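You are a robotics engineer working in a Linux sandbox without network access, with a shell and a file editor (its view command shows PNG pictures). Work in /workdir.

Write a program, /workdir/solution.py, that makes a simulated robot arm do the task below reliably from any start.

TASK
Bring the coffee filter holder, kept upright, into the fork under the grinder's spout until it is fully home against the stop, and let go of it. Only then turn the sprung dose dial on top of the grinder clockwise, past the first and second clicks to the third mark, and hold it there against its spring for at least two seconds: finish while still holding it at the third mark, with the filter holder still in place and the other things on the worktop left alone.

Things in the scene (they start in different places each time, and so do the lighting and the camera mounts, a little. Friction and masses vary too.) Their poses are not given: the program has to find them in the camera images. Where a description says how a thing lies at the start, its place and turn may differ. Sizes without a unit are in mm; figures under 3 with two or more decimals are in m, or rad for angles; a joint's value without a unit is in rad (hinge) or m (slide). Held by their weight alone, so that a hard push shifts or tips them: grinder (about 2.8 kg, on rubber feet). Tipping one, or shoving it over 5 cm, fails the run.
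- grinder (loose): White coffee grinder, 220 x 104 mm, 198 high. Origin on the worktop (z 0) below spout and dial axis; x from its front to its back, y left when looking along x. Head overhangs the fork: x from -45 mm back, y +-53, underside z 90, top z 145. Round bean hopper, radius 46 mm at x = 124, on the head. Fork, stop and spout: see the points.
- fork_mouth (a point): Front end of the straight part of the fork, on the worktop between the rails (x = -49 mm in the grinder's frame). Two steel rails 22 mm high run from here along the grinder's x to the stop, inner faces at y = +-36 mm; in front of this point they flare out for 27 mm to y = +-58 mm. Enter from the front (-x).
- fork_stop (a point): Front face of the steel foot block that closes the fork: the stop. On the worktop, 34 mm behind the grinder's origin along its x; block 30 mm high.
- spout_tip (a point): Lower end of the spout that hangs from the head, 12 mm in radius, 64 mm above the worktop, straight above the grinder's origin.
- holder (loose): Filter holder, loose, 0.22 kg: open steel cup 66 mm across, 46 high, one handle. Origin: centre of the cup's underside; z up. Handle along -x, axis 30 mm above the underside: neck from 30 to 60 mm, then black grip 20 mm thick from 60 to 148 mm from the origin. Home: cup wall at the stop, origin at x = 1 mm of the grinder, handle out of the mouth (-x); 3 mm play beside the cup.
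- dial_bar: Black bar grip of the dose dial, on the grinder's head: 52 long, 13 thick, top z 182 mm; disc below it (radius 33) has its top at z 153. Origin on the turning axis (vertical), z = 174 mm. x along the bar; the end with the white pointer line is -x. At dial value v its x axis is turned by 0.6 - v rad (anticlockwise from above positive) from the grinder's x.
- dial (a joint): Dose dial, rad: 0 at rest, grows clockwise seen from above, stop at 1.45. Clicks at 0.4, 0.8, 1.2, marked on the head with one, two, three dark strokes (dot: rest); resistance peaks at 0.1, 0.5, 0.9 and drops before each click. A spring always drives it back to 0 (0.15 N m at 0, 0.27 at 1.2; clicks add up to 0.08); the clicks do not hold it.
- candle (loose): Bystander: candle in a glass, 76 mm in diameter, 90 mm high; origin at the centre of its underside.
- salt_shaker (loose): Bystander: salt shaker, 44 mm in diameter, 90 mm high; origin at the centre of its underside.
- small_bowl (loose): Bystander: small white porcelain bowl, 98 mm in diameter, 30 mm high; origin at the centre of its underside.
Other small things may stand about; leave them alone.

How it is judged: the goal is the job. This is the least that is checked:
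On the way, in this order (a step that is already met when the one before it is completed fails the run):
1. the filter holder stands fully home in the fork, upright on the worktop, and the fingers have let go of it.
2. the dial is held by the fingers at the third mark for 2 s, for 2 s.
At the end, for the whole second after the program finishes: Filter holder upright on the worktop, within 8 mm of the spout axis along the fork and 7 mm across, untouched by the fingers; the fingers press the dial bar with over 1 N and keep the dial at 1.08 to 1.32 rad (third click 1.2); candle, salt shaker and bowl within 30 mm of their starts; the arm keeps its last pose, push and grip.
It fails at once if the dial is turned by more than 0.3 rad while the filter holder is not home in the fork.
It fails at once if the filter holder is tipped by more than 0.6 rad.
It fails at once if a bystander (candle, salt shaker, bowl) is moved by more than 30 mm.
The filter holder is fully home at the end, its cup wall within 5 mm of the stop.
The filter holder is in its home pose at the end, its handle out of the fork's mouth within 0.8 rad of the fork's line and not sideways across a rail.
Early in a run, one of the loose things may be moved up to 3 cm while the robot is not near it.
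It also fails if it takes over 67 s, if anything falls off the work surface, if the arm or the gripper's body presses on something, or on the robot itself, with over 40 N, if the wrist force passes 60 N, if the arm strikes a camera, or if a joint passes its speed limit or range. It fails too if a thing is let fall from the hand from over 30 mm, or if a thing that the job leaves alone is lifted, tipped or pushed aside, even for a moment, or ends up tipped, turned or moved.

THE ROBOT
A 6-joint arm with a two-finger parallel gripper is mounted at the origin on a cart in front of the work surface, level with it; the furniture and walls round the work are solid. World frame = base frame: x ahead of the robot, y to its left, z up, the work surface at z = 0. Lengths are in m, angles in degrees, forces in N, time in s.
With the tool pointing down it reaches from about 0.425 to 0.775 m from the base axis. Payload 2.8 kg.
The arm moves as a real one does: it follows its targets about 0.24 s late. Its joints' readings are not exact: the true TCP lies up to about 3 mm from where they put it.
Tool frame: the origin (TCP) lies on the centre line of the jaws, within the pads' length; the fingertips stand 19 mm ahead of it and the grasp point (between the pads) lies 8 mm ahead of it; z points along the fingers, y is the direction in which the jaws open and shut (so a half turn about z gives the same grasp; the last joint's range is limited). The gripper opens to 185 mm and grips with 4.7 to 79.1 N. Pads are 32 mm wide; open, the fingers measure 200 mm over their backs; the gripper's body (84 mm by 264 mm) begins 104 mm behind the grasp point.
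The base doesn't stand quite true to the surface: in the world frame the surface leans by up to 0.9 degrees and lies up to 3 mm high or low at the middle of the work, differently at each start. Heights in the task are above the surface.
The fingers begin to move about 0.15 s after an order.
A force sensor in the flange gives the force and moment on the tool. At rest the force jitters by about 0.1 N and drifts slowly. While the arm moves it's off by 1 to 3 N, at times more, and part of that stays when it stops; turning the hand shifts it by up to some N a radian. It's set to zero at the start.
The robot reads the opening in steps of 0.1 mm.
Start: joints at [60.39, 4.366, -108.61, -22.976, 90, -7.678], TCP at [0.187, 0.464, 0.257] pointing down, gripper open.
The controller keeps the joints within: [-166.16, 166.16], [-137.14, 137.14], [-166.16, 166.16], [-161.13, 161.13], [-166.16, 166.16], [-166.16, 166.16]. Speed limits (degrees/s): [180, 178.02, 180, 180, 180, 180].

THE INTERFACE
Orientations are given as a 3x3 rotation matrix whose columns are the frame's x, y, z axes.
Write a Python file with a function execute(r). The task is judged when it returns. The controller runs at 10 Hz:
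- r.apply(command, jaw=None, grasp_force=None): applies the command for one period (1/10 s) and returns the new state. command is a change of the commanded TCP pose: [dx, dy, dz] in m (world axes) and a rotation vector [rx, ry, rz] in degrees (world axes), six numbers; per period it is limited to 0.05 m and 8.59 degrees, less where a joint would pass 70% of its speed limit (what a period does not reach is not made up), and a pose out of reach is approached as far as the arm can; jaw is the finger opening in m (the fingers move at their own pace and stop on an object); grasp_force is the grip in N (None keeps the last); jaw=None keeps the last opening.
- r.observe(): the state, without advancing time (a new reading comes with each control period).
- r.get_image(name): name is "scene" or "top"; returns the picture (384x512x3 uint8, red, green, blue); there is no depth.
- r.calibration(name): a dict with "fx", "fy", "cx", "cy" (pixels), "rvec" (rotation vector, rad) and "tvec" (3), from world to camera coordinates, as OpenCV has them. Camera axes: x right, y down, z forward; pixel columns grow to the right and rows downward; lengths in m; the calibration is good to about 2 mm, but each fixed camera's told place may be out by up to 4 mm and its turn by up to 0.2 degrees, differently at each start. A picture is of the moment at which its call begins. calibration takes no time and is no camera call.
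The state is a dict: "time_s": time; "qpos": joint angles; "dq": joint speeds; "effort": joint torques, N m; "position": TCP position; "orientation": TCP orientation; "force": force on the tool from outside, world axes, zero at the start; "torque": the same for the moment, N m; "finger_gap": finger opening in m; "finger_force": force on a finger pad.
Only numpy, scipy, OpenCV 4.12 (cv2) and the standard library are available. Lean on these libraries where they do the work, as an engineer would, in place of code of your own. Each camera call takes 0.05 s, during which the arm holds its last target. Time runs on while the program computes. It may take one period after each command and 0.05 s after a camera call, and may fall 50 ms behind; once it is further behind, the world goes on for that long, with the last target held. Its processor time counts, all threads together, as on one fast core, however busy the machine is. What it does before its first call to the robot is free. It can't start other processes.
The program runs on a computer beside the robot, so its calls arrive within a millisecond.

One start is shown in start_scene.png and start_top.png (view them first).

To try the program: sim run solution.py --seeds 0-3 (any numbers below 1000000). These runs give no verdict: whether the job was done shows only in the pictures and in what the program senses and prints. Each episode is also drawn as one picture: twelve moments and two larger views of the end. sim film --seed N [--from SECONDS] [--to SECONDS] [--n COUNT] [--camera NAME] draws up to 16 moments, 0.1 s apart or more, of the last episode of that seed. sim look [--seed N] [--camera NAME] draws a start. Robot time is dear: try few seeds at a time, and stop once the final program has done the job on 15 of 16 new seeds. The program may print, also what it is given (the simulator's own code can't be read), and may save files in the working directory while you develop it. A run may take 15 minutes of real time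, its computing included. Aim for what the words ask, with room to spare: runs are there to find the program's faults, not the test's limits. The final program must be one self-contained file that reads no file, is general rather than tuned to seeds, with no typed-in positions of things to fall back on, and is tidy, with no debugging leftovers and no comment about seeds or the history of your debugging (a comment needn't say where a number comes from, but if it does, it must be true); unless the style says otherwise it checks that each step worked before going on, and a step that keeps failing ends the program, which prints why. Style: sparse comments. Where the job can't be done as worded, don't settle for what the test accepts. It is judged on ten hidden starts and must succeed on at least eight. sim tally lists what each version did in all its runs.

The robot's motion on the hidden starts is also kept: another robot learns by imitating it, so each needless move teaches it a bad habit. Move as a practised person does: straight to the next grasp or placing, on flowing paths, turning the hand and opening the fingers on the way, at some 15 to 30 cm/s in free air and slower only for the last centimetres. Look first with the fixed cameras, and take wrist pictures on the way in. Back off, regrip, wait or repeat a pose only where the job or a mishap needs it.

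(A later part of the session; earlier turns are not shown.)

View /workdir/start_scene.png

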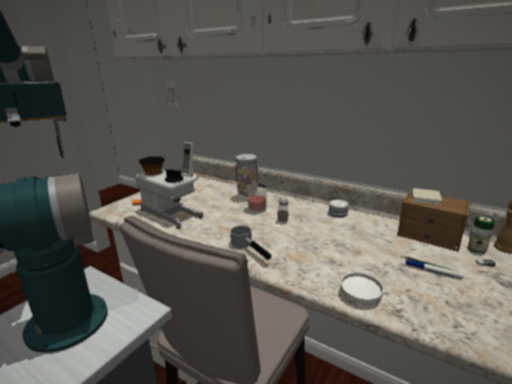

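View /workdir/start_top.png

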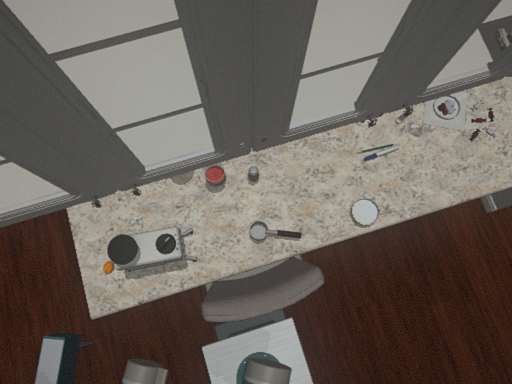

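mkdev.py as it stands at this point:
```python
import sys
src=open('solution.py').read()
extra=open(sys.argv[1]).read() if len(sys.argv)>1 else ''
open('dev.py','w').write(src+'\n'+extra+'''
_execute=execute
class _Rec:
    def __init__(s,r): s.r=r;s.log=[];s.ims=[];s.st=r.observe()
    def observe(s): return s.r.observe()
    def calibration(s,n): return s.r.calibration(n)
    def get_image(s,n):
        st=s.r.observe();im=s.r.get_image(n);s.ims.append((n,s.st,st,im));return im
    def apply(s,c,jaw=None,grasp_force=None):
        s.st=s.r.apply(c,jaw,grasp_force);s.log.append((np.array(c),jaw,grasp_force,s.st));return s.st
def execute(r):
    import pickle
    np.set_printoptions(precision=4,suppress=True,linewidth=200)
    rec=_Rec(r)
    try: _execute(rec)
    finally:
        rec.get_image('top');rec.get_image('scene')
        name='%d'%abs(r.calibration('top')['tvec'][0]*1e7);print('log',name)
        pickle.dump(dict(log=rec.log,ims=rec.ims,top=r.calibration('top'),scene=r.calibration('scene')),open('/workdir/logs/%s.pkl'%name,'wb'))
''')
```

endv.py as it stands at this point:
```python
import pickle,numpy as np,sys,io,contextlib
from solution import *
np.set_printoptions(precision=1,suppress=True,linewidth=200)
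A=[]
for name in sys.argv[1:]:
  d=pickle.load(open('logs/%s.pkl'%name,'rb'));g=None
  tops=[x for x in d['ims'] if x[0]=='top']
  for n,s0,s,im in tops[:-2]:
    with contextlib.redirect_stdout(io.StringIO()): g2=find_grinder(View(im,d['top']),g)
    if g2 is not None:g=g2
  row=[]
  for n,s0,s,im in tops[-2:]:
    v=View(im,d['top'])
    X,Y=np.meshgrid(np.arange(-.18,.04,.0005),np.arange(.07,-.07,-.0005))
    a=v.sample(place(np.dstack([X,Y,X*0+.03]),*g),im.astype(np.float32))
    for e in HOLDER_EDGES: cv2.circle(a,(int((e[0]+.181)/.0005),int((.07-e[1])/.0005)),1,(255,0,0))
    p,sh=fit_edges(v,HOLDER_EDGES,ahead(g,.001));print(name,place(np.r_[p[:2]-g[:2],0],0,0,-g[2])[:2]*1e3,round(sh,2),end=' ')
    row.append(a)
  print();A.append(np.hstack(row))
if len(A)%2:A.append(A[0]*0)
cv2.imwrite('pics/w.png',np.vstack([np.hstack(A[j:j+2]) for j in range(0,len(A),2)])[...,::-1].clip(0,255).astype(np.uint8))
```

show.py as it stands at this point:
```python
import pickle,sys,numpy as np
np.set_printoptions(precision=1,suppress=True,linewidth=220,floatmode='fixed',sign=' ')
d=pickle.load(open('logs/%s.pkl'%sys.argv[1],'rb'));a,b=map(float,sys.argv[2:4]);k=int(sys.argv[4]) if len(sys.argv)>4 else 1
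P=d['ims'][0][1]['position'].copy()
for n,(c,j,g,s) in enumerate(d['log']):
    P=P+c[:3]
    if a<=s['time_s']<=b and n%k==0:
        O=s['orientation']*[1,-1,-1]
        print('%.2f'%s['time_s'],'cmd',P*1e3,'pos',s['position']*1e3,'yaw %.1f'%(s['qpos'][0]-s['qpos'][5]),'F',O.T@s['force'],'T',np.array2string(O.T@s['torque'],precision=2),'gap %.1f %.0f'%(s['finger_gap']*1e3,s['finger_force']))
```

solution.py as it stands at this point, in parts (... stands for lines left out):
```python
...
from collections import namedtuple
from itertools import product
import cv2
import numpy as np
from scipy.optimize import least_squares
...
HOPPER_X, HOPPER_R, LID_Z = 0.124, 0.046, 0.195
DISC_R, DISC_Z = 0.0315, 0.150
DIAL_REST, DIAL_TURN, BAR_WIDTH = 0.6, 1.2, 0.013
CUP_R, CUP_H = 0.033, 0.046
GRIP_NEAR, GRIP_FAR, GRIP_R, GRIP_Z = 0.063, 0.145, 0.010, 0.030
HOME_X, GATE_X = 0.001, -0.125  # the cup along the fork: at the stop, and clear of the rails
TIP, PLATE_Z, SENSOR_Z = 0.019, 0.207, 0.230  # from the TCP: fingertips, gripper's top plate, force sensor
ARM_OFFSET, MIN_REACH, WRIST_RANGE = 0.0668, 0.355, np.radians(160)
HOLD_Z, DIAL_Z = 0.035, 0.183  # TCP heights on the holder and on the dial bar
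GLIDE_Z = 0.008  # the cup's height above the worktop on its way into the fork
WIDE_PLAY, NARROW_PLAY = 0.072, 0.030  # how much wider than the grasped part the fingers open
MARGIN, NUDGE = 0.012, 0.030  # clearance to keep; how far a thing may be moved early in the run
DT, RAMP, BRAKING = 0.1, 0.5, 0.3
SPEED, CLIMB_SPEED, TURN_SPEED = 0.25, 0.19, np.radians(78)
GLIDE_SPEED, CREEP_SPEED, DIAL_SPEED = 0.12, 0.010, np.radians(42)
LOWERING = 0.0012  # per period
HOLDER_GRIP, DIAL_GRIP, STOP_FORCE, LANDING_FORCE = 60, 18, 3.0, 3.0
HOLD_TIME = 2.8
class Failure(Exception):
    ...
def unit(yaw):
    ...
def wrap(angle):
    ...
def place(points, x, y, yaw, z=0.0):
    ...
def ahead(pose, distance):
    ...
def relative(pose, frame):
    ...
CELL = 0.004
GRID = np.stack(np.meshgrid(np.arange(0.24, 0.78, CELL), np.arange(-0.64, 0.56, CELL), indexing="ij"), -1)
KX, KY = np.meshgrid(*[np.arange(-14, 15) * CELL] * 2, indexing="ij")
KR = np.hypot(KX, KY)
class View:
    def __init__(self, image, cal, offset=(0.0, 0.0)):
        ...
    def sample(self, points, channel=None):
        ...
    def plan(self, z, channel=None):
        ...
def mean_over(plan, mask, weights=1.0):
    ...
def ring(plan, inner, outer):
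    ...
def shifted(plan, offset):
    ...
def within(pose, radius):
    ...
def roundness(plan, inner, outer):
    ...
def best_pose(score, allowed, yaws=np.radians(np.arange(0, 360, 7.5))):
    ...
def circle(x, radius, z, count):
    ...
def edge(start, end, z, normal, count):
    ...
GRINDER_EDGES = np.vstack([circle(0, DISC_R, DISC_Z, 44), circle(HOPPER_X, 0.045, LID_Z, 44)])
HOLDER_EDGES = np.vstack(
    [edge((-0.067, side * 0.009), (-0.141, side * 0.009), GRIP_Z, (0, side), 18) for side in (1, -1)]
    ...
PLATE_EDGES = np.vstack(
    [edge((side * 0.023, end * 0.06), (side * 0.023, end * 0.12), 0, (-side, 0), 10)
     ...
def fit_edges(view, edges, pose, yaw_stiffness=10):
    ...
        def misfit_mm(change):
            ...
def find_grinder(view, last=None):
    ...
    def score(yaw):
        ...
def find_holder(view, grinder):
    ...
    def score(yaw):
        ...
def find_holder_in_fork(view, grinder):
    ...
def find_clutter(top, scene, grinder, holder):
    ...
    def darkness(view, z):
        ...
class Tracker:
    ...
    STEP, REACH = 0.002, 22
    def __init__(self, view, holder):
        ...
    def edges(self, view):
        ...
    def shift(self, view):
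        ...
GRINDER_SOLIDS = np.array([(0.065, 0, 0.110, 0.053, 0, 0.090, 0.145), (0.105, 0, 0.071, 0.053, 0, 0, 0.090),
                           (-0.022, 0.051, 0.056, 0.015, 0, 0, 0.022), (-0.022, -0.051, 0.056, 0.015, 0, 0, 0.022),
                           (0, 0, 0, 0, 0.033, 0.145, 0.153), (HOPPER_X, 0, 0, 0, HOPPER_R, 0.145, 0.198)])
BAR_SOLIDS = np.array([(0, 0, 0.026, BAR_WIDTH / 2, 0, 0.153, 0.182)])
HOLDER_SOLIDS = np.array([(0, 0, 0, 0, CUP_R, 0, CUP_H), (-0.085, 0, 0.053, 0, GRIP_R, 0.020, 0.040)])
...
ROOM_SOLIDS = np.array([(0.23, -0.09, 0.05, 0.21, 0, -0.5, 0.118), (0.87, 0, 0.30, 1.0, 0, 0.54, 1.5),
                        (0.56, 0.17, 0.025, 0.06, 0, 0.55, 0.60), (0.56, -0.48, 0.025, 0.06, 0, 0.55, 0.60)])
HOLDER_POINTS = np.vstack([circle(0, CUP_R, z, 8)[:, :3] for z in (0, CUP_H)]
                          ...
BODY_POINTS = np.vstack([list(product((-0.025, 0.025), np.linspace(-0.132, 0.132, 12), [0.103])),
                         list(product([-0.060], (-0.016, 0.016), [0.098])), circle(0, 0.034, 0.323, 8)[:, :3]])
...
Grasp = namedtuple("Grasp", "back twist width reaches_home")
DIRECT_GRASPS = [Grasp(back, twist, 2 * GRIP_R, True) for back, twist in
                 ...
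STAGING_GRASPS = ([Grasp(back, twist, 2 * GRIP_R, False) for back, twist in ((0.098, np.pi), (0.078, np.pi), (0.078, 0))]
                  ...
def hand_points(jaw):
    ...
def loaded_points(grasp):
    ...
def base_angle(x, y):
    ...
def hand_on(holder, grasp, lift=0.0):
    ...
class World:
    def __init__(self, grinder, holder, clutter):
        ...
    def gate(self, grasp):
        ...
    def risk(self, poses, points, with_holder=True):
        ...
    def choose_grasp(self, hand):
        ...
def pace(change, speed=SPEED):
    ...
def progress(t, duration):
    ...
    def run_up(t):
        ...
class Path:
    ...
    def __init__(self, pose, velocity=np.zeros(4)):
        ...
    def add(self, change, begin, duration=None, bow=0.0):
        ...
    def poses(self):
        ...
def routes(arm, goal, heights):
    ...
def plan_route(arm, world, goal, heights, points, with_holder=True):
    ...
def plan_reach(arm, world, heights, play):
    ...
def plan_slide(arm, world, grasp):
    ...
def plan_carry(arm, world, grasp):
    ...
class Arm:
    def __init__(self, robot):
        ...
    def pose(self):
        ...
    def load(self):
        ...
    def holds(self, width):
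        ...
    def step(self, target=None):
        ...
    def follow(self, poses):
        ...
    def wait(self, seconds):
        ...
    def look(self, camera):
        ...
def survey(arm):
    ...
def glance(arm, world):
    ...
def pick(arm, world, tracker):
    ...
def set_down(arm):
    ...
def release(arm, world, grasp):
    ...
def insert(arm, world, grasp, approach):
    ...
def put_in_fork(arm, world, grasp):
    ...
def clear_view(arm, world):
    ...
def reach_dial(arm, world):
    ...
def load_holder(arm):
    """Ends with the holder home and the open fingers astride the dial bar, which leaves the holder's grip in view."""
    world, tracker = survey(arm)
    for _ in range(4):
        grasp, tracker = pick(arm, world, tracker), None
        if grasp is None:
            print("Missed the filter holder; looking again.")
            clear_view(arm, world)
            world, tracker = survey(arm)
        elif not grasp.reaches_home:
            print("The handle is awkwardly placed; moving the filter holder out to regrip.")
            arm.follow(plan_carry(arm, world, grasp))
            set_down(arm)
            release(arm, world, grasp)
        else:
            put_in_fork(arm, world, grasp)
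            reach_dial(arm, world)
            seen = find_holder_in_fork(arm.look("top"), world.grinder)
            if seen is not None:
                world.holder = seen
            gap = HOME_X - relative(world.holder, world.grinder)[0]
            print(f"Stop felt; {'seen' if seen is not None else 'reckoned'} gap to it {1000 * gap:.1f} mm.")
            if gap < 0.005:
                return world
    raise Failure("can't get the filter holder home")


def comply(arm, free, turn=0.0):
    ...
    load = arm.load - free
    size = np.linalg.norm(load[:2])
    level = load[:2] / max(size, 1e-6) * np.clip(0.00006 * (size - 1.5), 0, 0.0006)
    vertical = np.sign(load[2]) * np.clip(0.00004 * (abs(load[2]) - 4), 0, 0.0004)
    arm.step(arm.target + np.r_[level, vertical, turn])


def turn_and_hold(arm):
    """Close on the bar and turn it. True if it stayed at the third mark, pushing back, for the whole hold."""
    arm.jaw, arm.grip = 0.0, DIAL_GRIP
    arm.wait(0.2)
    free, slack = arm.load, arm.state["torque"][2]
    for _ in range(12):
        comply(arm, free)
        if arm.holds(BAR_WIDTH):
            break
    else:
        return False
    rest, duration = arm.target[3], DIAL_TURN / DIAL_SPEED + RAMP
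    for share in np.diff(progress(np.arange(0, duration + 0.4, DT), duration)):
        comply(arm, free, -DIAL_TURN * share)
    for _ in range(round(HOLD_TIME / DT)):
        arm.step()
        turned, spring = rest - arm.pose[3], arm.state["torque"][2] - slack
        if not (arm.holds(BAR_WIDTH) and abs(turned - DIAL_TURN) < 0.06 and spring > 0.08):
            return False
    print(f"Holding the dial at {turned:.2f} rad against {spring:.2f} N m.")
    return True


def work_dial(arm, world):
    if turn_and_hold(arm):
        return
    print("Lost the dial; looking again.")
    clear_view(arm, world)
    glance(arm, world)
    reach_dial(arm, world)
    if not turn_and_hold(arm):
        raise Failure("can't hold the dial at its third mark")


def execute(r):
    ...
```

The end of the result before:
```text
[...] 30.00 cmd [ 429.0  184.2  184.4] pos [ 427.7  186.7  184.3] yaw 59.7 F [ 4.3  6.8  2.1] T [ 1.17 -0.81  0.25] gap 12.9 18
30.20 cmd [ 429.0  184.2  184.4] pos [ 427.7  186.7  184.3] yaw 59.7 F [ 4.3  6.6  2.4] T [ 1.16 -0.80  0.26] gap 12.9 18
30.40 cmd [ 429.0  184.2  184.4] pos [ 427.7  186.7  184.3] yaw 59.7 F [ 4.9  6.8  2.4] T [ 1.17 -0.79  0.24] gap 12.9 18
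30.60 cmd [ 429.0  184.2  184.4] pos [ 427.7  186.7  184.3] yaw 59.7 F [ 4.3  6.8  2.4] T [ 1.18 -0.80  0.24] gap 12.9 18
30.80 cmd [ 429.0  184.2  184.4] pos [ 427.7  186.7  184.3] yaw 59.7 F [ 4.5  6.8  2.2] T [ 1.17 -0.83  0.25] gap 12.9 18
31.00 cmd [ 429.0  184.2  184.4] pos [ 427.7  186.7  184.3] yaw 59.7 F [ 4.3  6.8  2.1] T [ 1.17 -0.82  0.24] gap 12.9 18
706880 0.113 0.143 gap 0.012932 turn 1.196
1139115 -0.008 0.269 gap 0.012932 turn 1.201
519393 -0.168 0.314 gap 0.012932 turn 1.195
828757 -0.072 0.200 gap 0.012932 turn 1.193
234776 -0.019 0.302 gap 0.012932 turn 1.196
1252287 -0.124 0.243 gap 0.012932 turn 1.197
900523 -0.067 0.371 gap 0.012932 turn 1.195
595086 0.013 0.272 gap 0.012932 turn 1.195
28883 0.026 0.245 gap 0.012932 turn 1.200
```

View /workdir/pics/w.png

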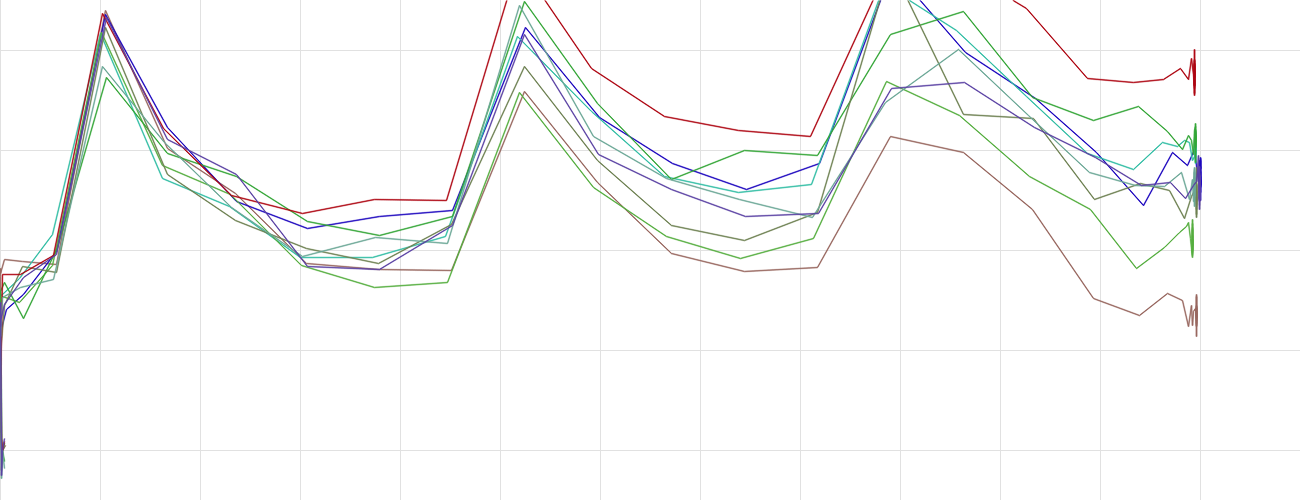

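```bash
cd /workdir; python3 - <<'E'
s=open('solution.py').read()
i=s.index('def turn_and_hold');j=s.index('def work_dial')
s=s[:i]+'''def turn_and_hold(arm):
    """Close on the bar and turn it. True if it resisted and then stayed at the third mark for the whole hold."""
    arm.jaw, arm.grip = 0.0, DIAL_GRIP
    arm.wait(0.2)
    free, slack = arm.load, arm.state["torque"][2]
    for _ in range(12):
        comply(arm, free)
        if arm.holds(BAR_WIDTH):
            break
    else:
        return False
    rest, duration, resistance = arm.target[3], DIAL_TURN / DIAL_SPEED + RAMP, 0.0
    for share in np.diff(progress(np.arange(0, duration + 0.4, DT), duration)):
        comply(arm, free, -DIAL_TURN * share)
        resistance = max(resistance, arm.state["torque"][2] - slack)
    for _ in range(round(HOLD_TIME / DT)):
        arm.step()
        turned = rest - arm.pose[3]
        if not (arm.holds(BAR_WIDTH) and abs(turned - DIAL_TURN) < 0.06 and resistance > 0.15):
            return False
    print(f"Holding the dial at {turned:.2f} rad; it resisted with up to {resistance:.2f} N m.")
    return True


'''+s[j:]
open('solution.py','w').write(s)
E
awk 'length>121' solution.py; python3 -m pyflakes solution.py 2>&1 | head; sim run solution.py --seeds 100-105 | grep -v printed
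```

```text
seed 100: ran (19.63 s, 0.23 s of it while the program computed)
  peaks (forces smoothed over 0.04 s; joint_speed as a share of its limit): {'wrist_N': 12.03, 'joint_speed': 0.33}
    Stop felt; seen gap to it -2.9 mm.
    Holding the dial at 1.19 rad; it resisted with up to 0.45 N m.
seed 101: ran (18.35 s, 0.25 s of it while the program computed)
  peaks (forces smoothed over 0.04 s; joint_speed as a share of its limit): {'wrist_N': 14.94, 'joint_speed': 0.41}
    Stop felt; seen gap to it 1.1 mm.
    Holding the dial at 1.20 rad; it resisted with up to 0.58 N m.
seed 102: ran (19.32 s, 0.28 s of it while the program computed)
  peaks (forces smoothed over 0.04 s; joint_speed as a share of its limit): {'wrist_N': 14.4, 'joint_speed': 0.28}
    Stop felt; seen gap to it -4.3 mm.
    Holding the dial at 1.19 rad; it resisted with up to 0.44 N m.
seed 103: ran (19.42 s, 0.23 s of it while the program computed)
  peaks (forces smoothed over 0.04 s; joint_speed as a share of its limit): {'wrist_N': 13.23, 'joint_speed': 0.35}
    Stop felt; seen gap to it -0.9 mm.
    Holding the dial at 1.20 rad; it resisted with up to 0.40 N m.
seed 104: ran (19.02 s, 0.23 s of it while the program computed)
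  peaks (forces smoothed over 0.04 s; joint_speed as a share of its limit): {'wrist_N': 13.51, 'joint_speed': 0.33}
    Stop felt; seen gap to it -0.4 mm.
    Holding the dial at 1.19 rad; it resisted with up to 0.43 N m.
seed 105: ran (18.42 s, 0.22 s of it while the program computed)
  peaks (forces smoothed over 0.04 s; joint_speed as a share of its limit): {'wrist_N': 20.07, 'joint_speed': 0.29}
    Stop felt; seen gap to it -0.0 mm.
    Holding the dial at 1.19 rad; it resisted with up to 0.37 N m.
seed 100 drawn, picture: /workdir/pics/film_53_100.png
seed 101 drawn, picture: /workdir/pics/film_53_101.png
seed 102 drawn, picture: /workdir/pics/film_53_102.png
seed 103 drawn, picture: /workdir/pics/film_53_103.png
seed 104 drawn, picture: /workdir/pics/film_53_104.png
seed 105 drawn, picture: /workdir/pics/film_53_105.png
6 run
```

View /workdir/pics/film_53_102.png

```bash
cd /workdir; python3 mkdev.py hooks.py; sim run dev.py --seeds 102 | tee o.txt; N=$(grep " log " o.txt | awk '{print $2}'); python3 endv.py $N; python3 show.py $N 8.8 10.8
```

View /workdir/pics/w.png

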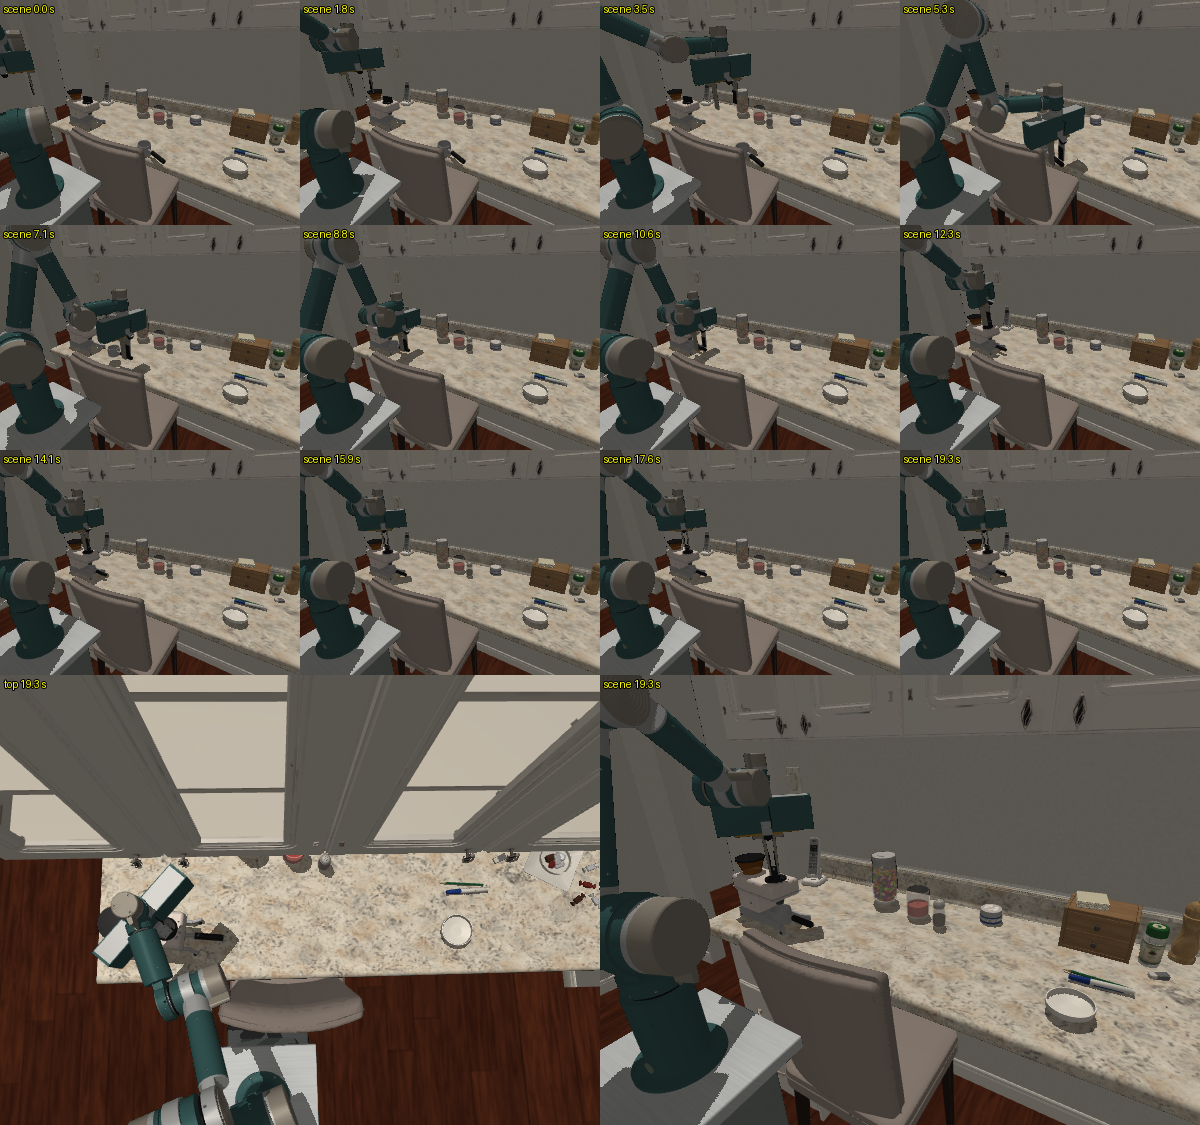

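```text
seed 102: ran (19.36 s, 0.21 s of it while the program computed)
  peaks (forces smoothed over 0.04 s; joint_speed as a share of its limit): {'wrist_N': 14.38, 'joint_speed': 0.28}
  printed:
     reach t=0.00 (0.104, 0.0, 0.02, 1.0) 0.092 holder [ 398.1404 -209.0305   67.4642] 42
     glance t=2.91 [3.9 3. ] [485.7 254.9  84.3]
     reach t=3.46 (0.104, 0.0, 0.02, 1.0) 0.078 holder [ 372.2039 -218.0235   67.4642] 12
     glance t=5.06 [4.3 3. ] [485.4 254.8  84.3]
     carry t=5.41 23 0.08
     glance t=7.41 [4.2 2.9] [485.5 254.9  84.2]
     insert t=9.76 True [ 0.3 -1.1  4.6 -1.8]
     glance t=9.86 [4.  3.4] [485.7 254.3  84.3]
    Stop felt; seen gap to it -4.4 mm.
    Holding the dial at 1.20 rad; it resisted with up to 0.45 N m.
    log 1042320
seed 102 drawn, picture: /workdir/pics/film_54_102.png
1 run
1042320 [5.6 1.1] 0.88 1042320 [2.9 1.5] 0.71 
8.86 cmd [ 474.5  146.2   39.4] pos [ 473.9  134.3   42.8] yaw 84.3 F [ 0.8  0.6 -2.3] T [ 0.01  0.19 -0.00] gap 19.2 60
8.96 cmd [ 474.7  147.3   38.2] pos [ 474.3  140.6   41.7] yaw 84.3 F [ 0.2  0.5 -1.8] T [ 0.02  0.20  0.00] gap 19.2 60
9.06 cmd [ 474.8  148.3   37.0] pos [ 474.6  144.3   40.5] yaw 84.3 F [-0.6 -0.3  0.7] T [-0.08  0.06 -0.01] gap 19.2 60
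9.16 cmd [ 474.9  149.3   40.0] pos [ 474.9  146.3   39.4] yaw 84.2 F [-1.6 -0.9  5.7] T [-0.07  0.02  0.00] gap 19.2 60
9.26 cmd [ 475.0  150.3   40.0] pos [ 475.4  147.8   39.5] yaw 84.2 F [-1.6  0.3  4.7] T [ 0.06  0.04  0.02] gap 19.2 60
9.36 cmd [ 475.1  151.3   40.0] pos [ 475.7  149.0   39.9] yaw 84.2 F [-1.6 -0.4  3.6] T [-0.14  0.10 -0.05] gap 19.2 60
9.46 cmd [ 475.2  152.3   40.0] pos [ 475.5  150.1   39.7] yaw 84.2 F [-1.9 -0.6  3.6] T [-0.20  0.04 -0.06] gap 19.2 60
9.56 cmd [ 475.3  153.3   40.0] pos [ 475.3  151.1   39.7] yaw 84.2 F [-1.2 -0.4  4.6] T [-0.19  0.05 -0.04] gap 19.2 60
9.66 cmd [ 475.4  154.3   40.0] pos [ 475.4  151.3   39.6] yaw 84.2 F [-7.5  1.3  7.6] T [ 0.13  1.56  0.02] gap 19.2 60
9.76 cmd [ 475.1  151.3   40.0] pos [ 475.4  151.3   39.6] yaw 84.1 F [-10.7   1.9   9.3] T [ 0.39  2.20  0.09] gap 19.2 60
9.86 cmd [ 475.1  151.3   40.0] pos [ 475.5  151.3   39.6] yaw 84.1 F [-10.6   2.0   9.5] T [ 0.43  2.18  0.12] gap 19.2 60
10.01 cmd [ 475.1  151.3   40.0] pos [ 475.3  152.0   39.7] yaw 84.1 F [ 0.1 -0.2  0.0] T [-0.02  0.01  0.01] gap 30.8 0
10.11 cmd [ 475.1  151.3   40.0] pos [ 475.4  152.2   39.8] yaw 84.1 F [ 1.4  0.0 -0.4] T [ 0.01  0.00  0.00] gap 46.3 0
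10.21 cmd [ 475.1  151.3   40.6] pos [ 475.6  152.3   40.4] yaw 84.2 F [ 0.3 -0.0  0.2] T [ 0.02  0.02 -0.01] gap 49.5 0
10.31 cmd [ 475.1  151.3   44.6] pos [ 475.9  152.4   41.1] yaw 84.2 F [ 0.0  0.9 -0.5] T [ 0.02  0.02  0.01] gap 49.9 0
10.41 cmd [ 475.1  151.3   54.1] pos [ 475.6  152.4   42.4] yaw 84.3 F [ 0.3 -0.2 -0.6] T [-0.01  0.00 -0.01] gap 50.0 0
10.51 cmd [ 475.1  151.3   69.1] pos [ 474.0  152.2   45.7] yaw 84.3 F [-0.7 -1.1 -0.3] T [-0.01  0.00 -0.01] gap 50.0 0
10.61 cmd [ 475.1  151.3   87.5] pos [ 472.3  151.9   53.1] yaw 84.3 F [ 0.5  0.5 -1.8] T [ 0.01  0.01 -0.02] gap 50.0 0
10.71 cmd [ 475.1  151.3  106.5] pos [ 472.6  151.9   66.0] yaw 84.3 F [-1.0 -0.6 -1.1] T [ 0.01 -0.01 -0.01] gap 50.0 0
```

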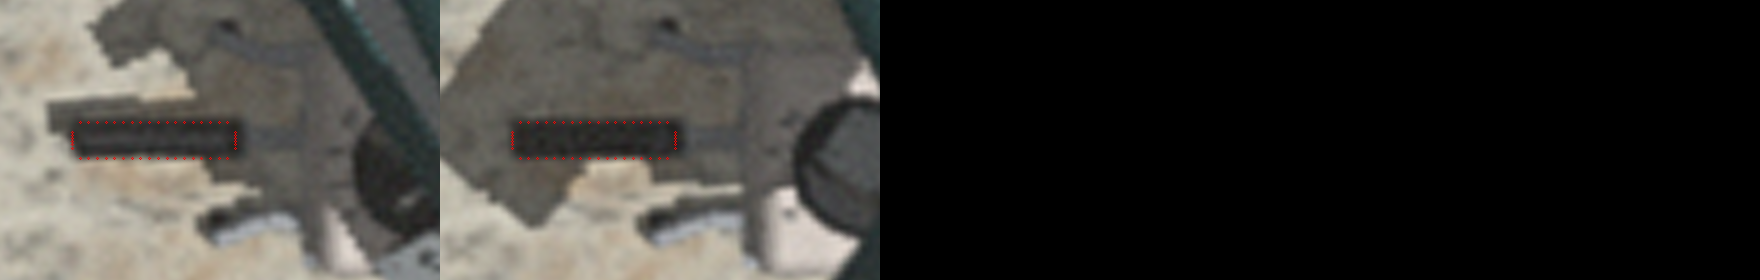

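```bash
cd /workdir; python3 - <<'E'
s=open('solution.py').read()
a="            if gap < 0.005:\n"
assert a in s
s=s.replace(a,"            if gap < 0.007:  # the felt stop is the finer test; the picture is only good to a few mm\n")
open('solution.py','w').write(s)
E
sim run solution.py --seeds 200-207 | grep -v -E "printed|drawn" | sed 's/peaks.*: {/{/'
```

```text
seed 200: ran (19.67 s, 0.22 s of it while the program computed)
  {'wrist_N': 14.14, 'joint_speed': 0.37}
    Stop felt; seen gap to it 0.5 mm.
    Holding the dial at 1.20 rad; it resisted with up to 0.46 N m.
seed 201: ran (20.05 s, 0.2 s of it while the program computed)
  {'wrist_N': 12.19, 'joint_speed': 0.25}
    Stop felt; seen gap to it -0.8 mm.
    Holding the dial at 1.20 rad; it resisted with up to 0.43 N m.
seed 202: ran (19.11 s, 0.21 s of it while the program computed)
  {'wrist_N': 14.81, 'joint_speed': 0.31}
    Stop felt; seen gap to it 0.4 mm.
    Holding the dial at 1.19 rad; it resisted with up to 0.43 N m.
seed 203: ran (21.07 s, 0.22 s of it while the program computed)
  {'wrist_N': 12.29, 'joint_speed': 0.47}
    Stop felt; seen gap to it 0.7 mm.
    Holding the dial at 1.19 rad; it resisted with up to 0.47 N m.
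seed 204: ran (19.11 s, 0.21 s of it while the program computed)
  {'wrist_N': 27.37, 'joint_speed': 0.58}
    Stop felt; seen gap to it -0.4 mm.
    Holding the dial at 1.19 rad; it resisted with up to 0.45 N m.
seed 205: ran (19.22 s, 0.22 s of it while the program computed)
  {'wrist_N': 17.84, 'joint_speed': 0.27}
    Stop felt; seen gap to it -0.1 mm.
    Holding the dial at 1.20 rad; it resisted with up to 0.45 N m.
seed 206: ran (19.31 s, 0.21 s of it while the program computed)
  {'wrist_N': 13.39, 'joint_speed': 0.41}
    Stop felt; seen gap to it 0.5 mm.
    Holding the dial at 1.20 rad; it resisted with up to 0.50 N m.
seed 207: ran (19.51 s, 0.21 s of it while the program computed)
  {'wrist_N': 12.44, 'joint_speed': 0.43}
    Stop felt; seen gap to it 2.0 mm.
    Holding the dial at 1.20 rad; it resisted with up to 0.43 N m.
8 run
```

```bash
cd /workdir; sim run solution.py --seeds 208-215 | grep -v -E "printed|drawn" | sed 's/peaks.*: {/{/'; sim tally; python3 - <<'E'
import cv2,glob,numpy as np
o=[]
for s in range(200,216):
    im=cv2.imread(sorted(glob.glob('/workdir/pics/film_*_%d.png'%s))[-1])
    a=np.hstack([im[675+150:675+370,70:340],im[675+90:675+310,690:960]]).copy()
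    cv2.putText(a,str(s),(3,18),0,.6,(0,255,255),2);o.append(a)
o+= [o[0]*0]*2
cv2.imwrite('/workdir/pics/w.png',np.vstack([np.hstack(o[j:j+3]) for j in range(0,18,3)]))
E
```

View /workdir/pics/w.png

```text
seed 208: ran (19.32 s, 0.22 s of it while the program computed)
  {'wrist_N': 19.34, 'joint_speed': 0.46}
    Stop felt; seen gap to it -0.8 mm.
    Holding the dial at 1.20 rad; it resisted with up to 0.45 N m.
seed 209: ran (21.78 s, 0.23 s of it while the program computed)
  {'wrist_N': 19.14, 'joint_speed': 0.43}
    Stop felt; seen gap to it 1.1 mm.
    Holding the dial at 1.19 rad; it resisted with up to 0.38 N m.
seed 210: ran (19.6 s, 0.2 s of it while the program computed)
  {'wrist_N': 13.54, 'joint_speed': 0.45}
    Stop felt; seen gap to it 1.4 mm.
    Holding the dial at 1.19 rad; it resisted with up to 0.39 N m.
seed 211: ran (19.22 s, 0.22 s of it while the program computed)
  {'wrist_N': 15.08, 'joint_speed': 0.41}
    Stop felt; seen gap to it -0.2 mm.
    Holding the dial at 1.19 rad; it resisted with up to 0.47 N m.
seed 212: ran (18.92 s, 0.22 s of it while the program computed)
  {'wrist_N': 13.98, 'joint_speed': 0.28}
    Stop felt; seen gap to it 1.5 mm.
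    Holding the dial at 1.20 rad; it resisted with up to 0.48 N m.
seed 213: ran (18.91 s, 0.21 s of it while the program computed)
  {'wrist_N': 13.33, 'joint_speed': 0.32}
    Stop felt; seen gap to it -0.3 mm.
    Holding the dial at 1.20 rad; it resisted with up to 0.43 N m.
seed 214: ran (19.61 s, 0.21 s of it while the program computed)
  {'wrist_N': 12.65, 'joint_speed': 0.43}
    Stop felt; seen gap to it 0.5 mm.
    Holding the dial at 1.19 rad; it resisted with up to 0.45 N m.
seed 215: ran (21.58 s, 0.23 s of it while the program computed)
  {'wrist_N': 17.98, 'joint_speed': 0.3}
    The handle is awkwardly placed; moving the filter holder out to regrip.
    Stop felt; seen gap to it 1.0 mm.
    Holding the dial at 1.20 rad; it resisted with up to 0.47 N m.
8 run
versions 1-2: 21 runs
version 3, w.py: 8 runs, on seeds 20-27; peak wrist force 0 N, highest fall 0 mm, largest shift of a thing to be left alone 0 mm
version 4, dev.py: 1 runs, on seeds 1; peak wrist force 13 N, highest fall 0 mm, largest shift of a thing to be left alone 0 mm
version 5, dev.py: 2 runs, on seeds 1,3; peak wrist force 27 N, highest fall 0 mm, largest shift of a thing to be left alone 0 mm
version 6, dev.py: 4 runs, on seeds 0,2,4-5; peak wrist force 29 N, highest fall 0 mm, largest shift of a thing to be left alone 0 mm
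version 7, dev.py: 4 runs, on seeds 0,20,25-26; peak wrist force 14 N, highest fall 0 mm, largest shift of a thing to be left alone 0 mm
version 8, dev.py: 1 runs, on seeds 5; peak wrist force 1 N, highest fall 0 mm, largest shift of a thing to be left alone 0 mm
version 9, dev.py: 4 runs, on seeds 0,10,21,24; peak wrist force 21 N, highest fall 0 mm, largest shift of a thing to be left alone 0 mm
version 10, dev.py: 1 runs, on seeds 7; peak wrist force 19 N, highest fall 0 mm, largest shift of a thing to be left alone 0 mm
version 11, dev.py: 1 runs, on seeds 8; peak wrist force 16 N, highest fall 0 mm, largest shift of a thing to be left alone 0 mm
version 12, solution.py: 6 runs, on seeds 100-105; peak wrist force 20 N, highest fall 0 mm, largest shift of a thing to be left alone 0 mm
version 13, dev.py: 1 runs, on seeds 102; peak wrist force 14 N, highest fall 0 mm, largest shift of a thing to be left alone 0 mm
version 14, solution.py as it stands: 16 runs, on seeds 200-215; peak wrist force 27 N, highest fall 0 mm, largest shift of a thing to be left alone 0 mm
```

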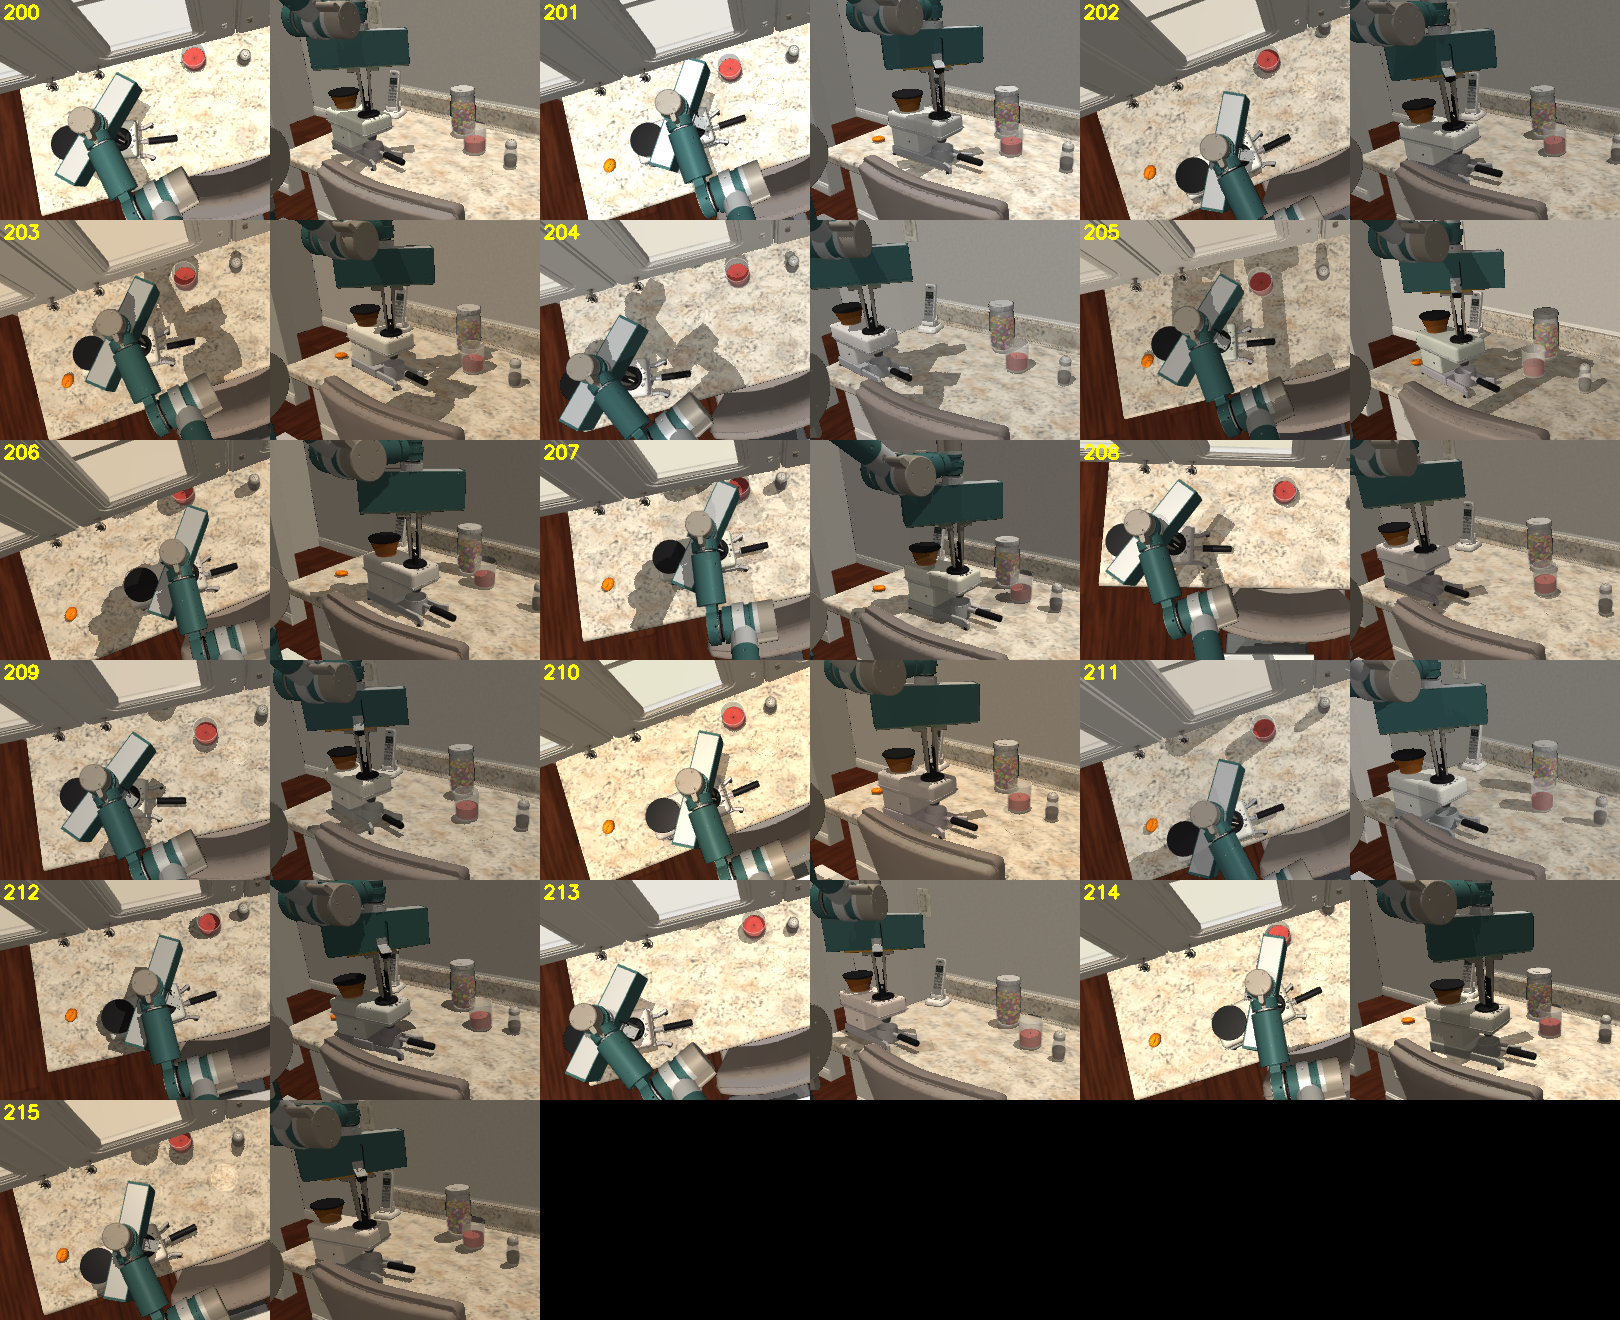

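```bash
cd /workdir; sim film --seed 204 --from 3 --to 15 --n 16; sim film --seed 215 --from 2.5 --to 13 --n 16; python3 - <<'E'
import cv2,glob,os,numpy as np
f=sorted(glob.glob('/workdir/pics/part_*'),key=os.path.getmtime)[-2:]
cv2.imwrite('/workdir/pics/w.png',np.vstack([cv2.imread(x) for x in f]))
E
grep -n "print(\|open(\|seed" solution.py; wc -l solution.py
```

View /workdir/pics/w.png

```text
picture: /workdir/pics/part_2_204.png
picture: /workdir/pics/part_3_215.png
636:        print("The filter holder didn't seat; backing out.")
668:            print("Missed the filter holder; looking again.")
672:            print("The handle is awkwardly placed; moving the filter holder out to regrip.")
683:            print(f"Stop felt; {'seen' if seen is not None else 'reckoned'} gap to it {1000 * gap:.1f} mm.")
718:    print(f"Holding the dial at {turned:.2f} rad; it resisted with up to {resistance:.2f} N m.")
725:    print("Lost the dial; looking again.")
738:        print("Stopped:", reason)
738 solution.py
```

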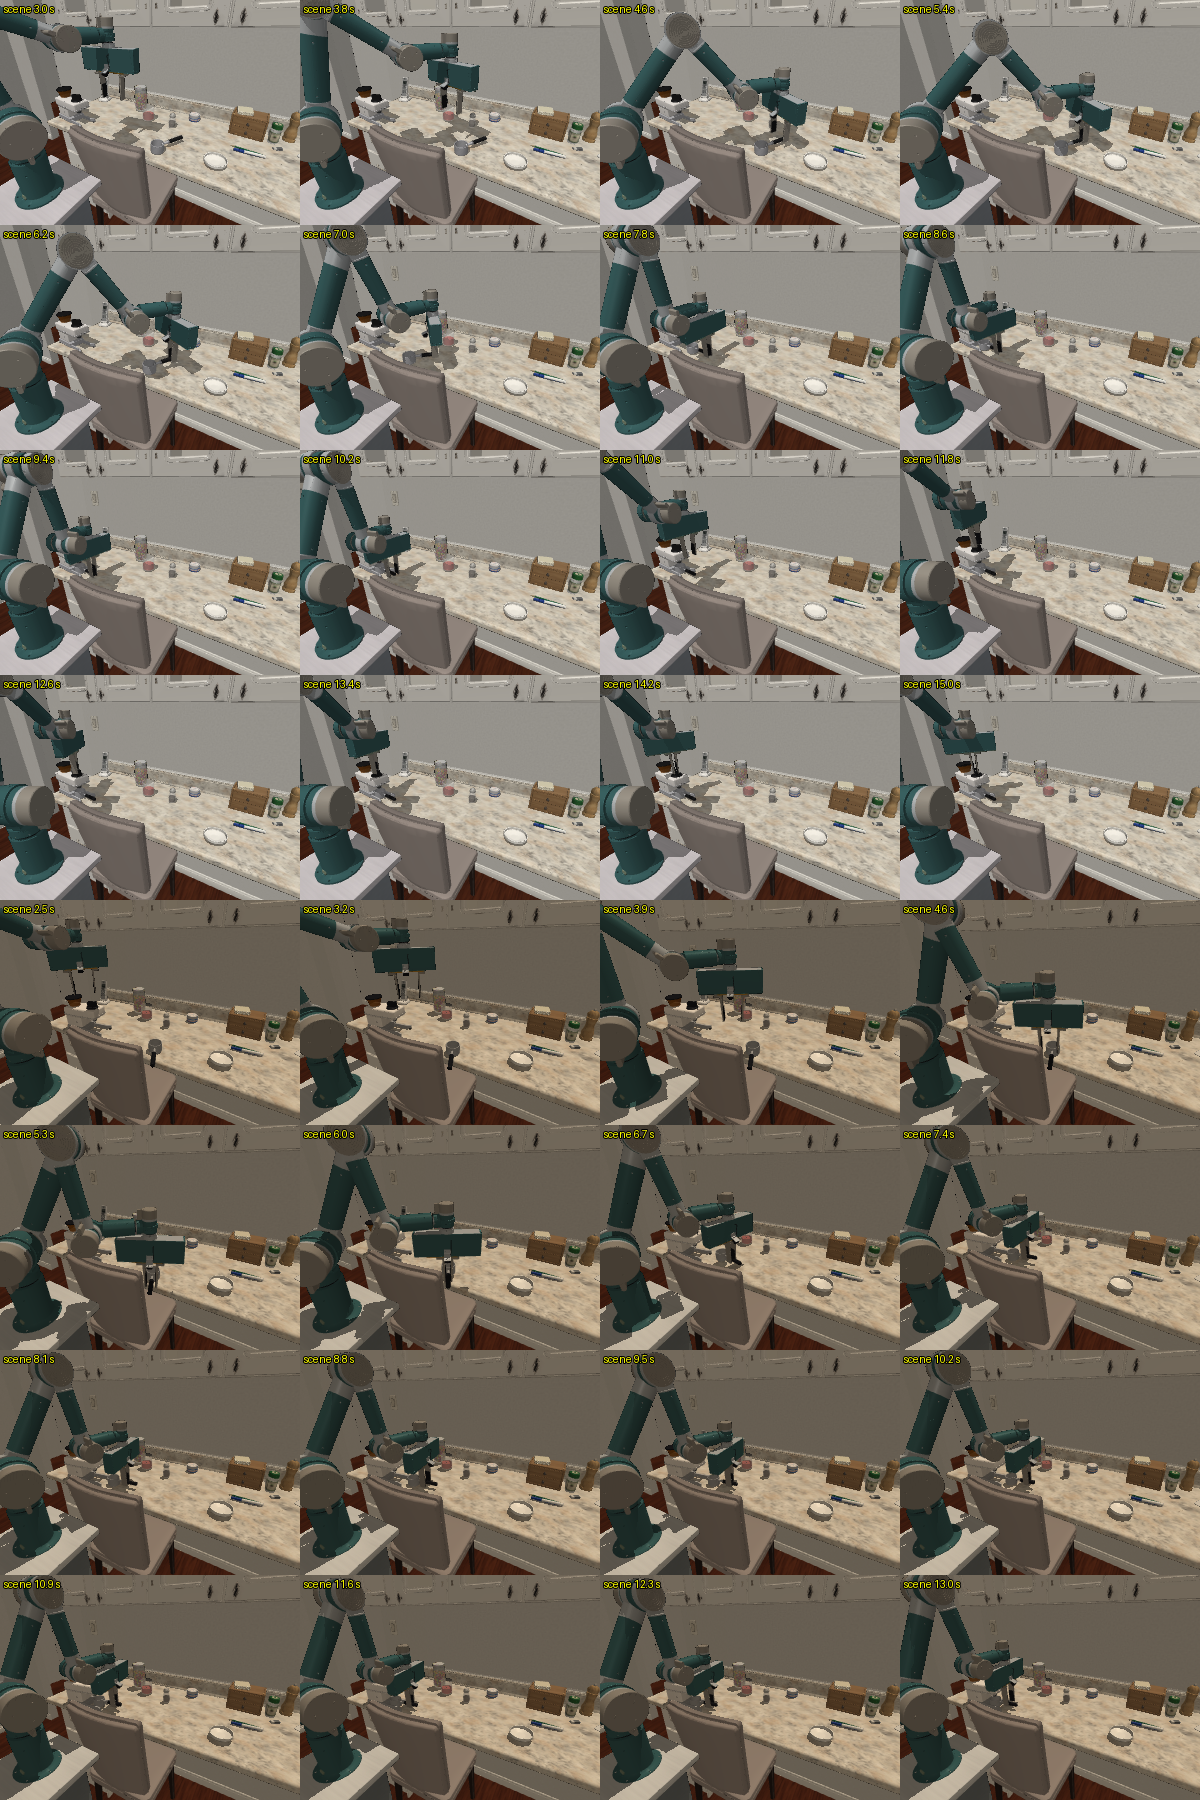

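```bash
cd /workdir; python3 - <<'E'
import ast,re,collections
s=open('solution.py').read();t=ast.parse(s)
names=[n.name for n in t.body if isinstance(n,(ast.FunctionDef,ast.ClassDef))]+[x.id for n in t.body if isinstance(n,ast.Assign) for tg in n.targets for x in ast.walk(tg) if isinstance(x,ast.Name)]
print('dups',[k for k,v in collections.Counter(names).items() if v>1],'unused',[n for n in names if len(re.findall(r'\b%s\b'%n,s))<2])
E
grep -n "^import\|^from" solution.py; sim tally | tail -1
```

```text
dups [] unused ['execute']
6:from collections import namedtuple
7:from itertools import product
9:import cv2
10:import numpy as np
11:from scipy.optimize import least_squares
version 14, solution.py as it stands: 16 runs, on seeds 200-215; peak wrist force 27 N, highest fall 0 mm, largest shift of a thing to be left alone 0 mm
```

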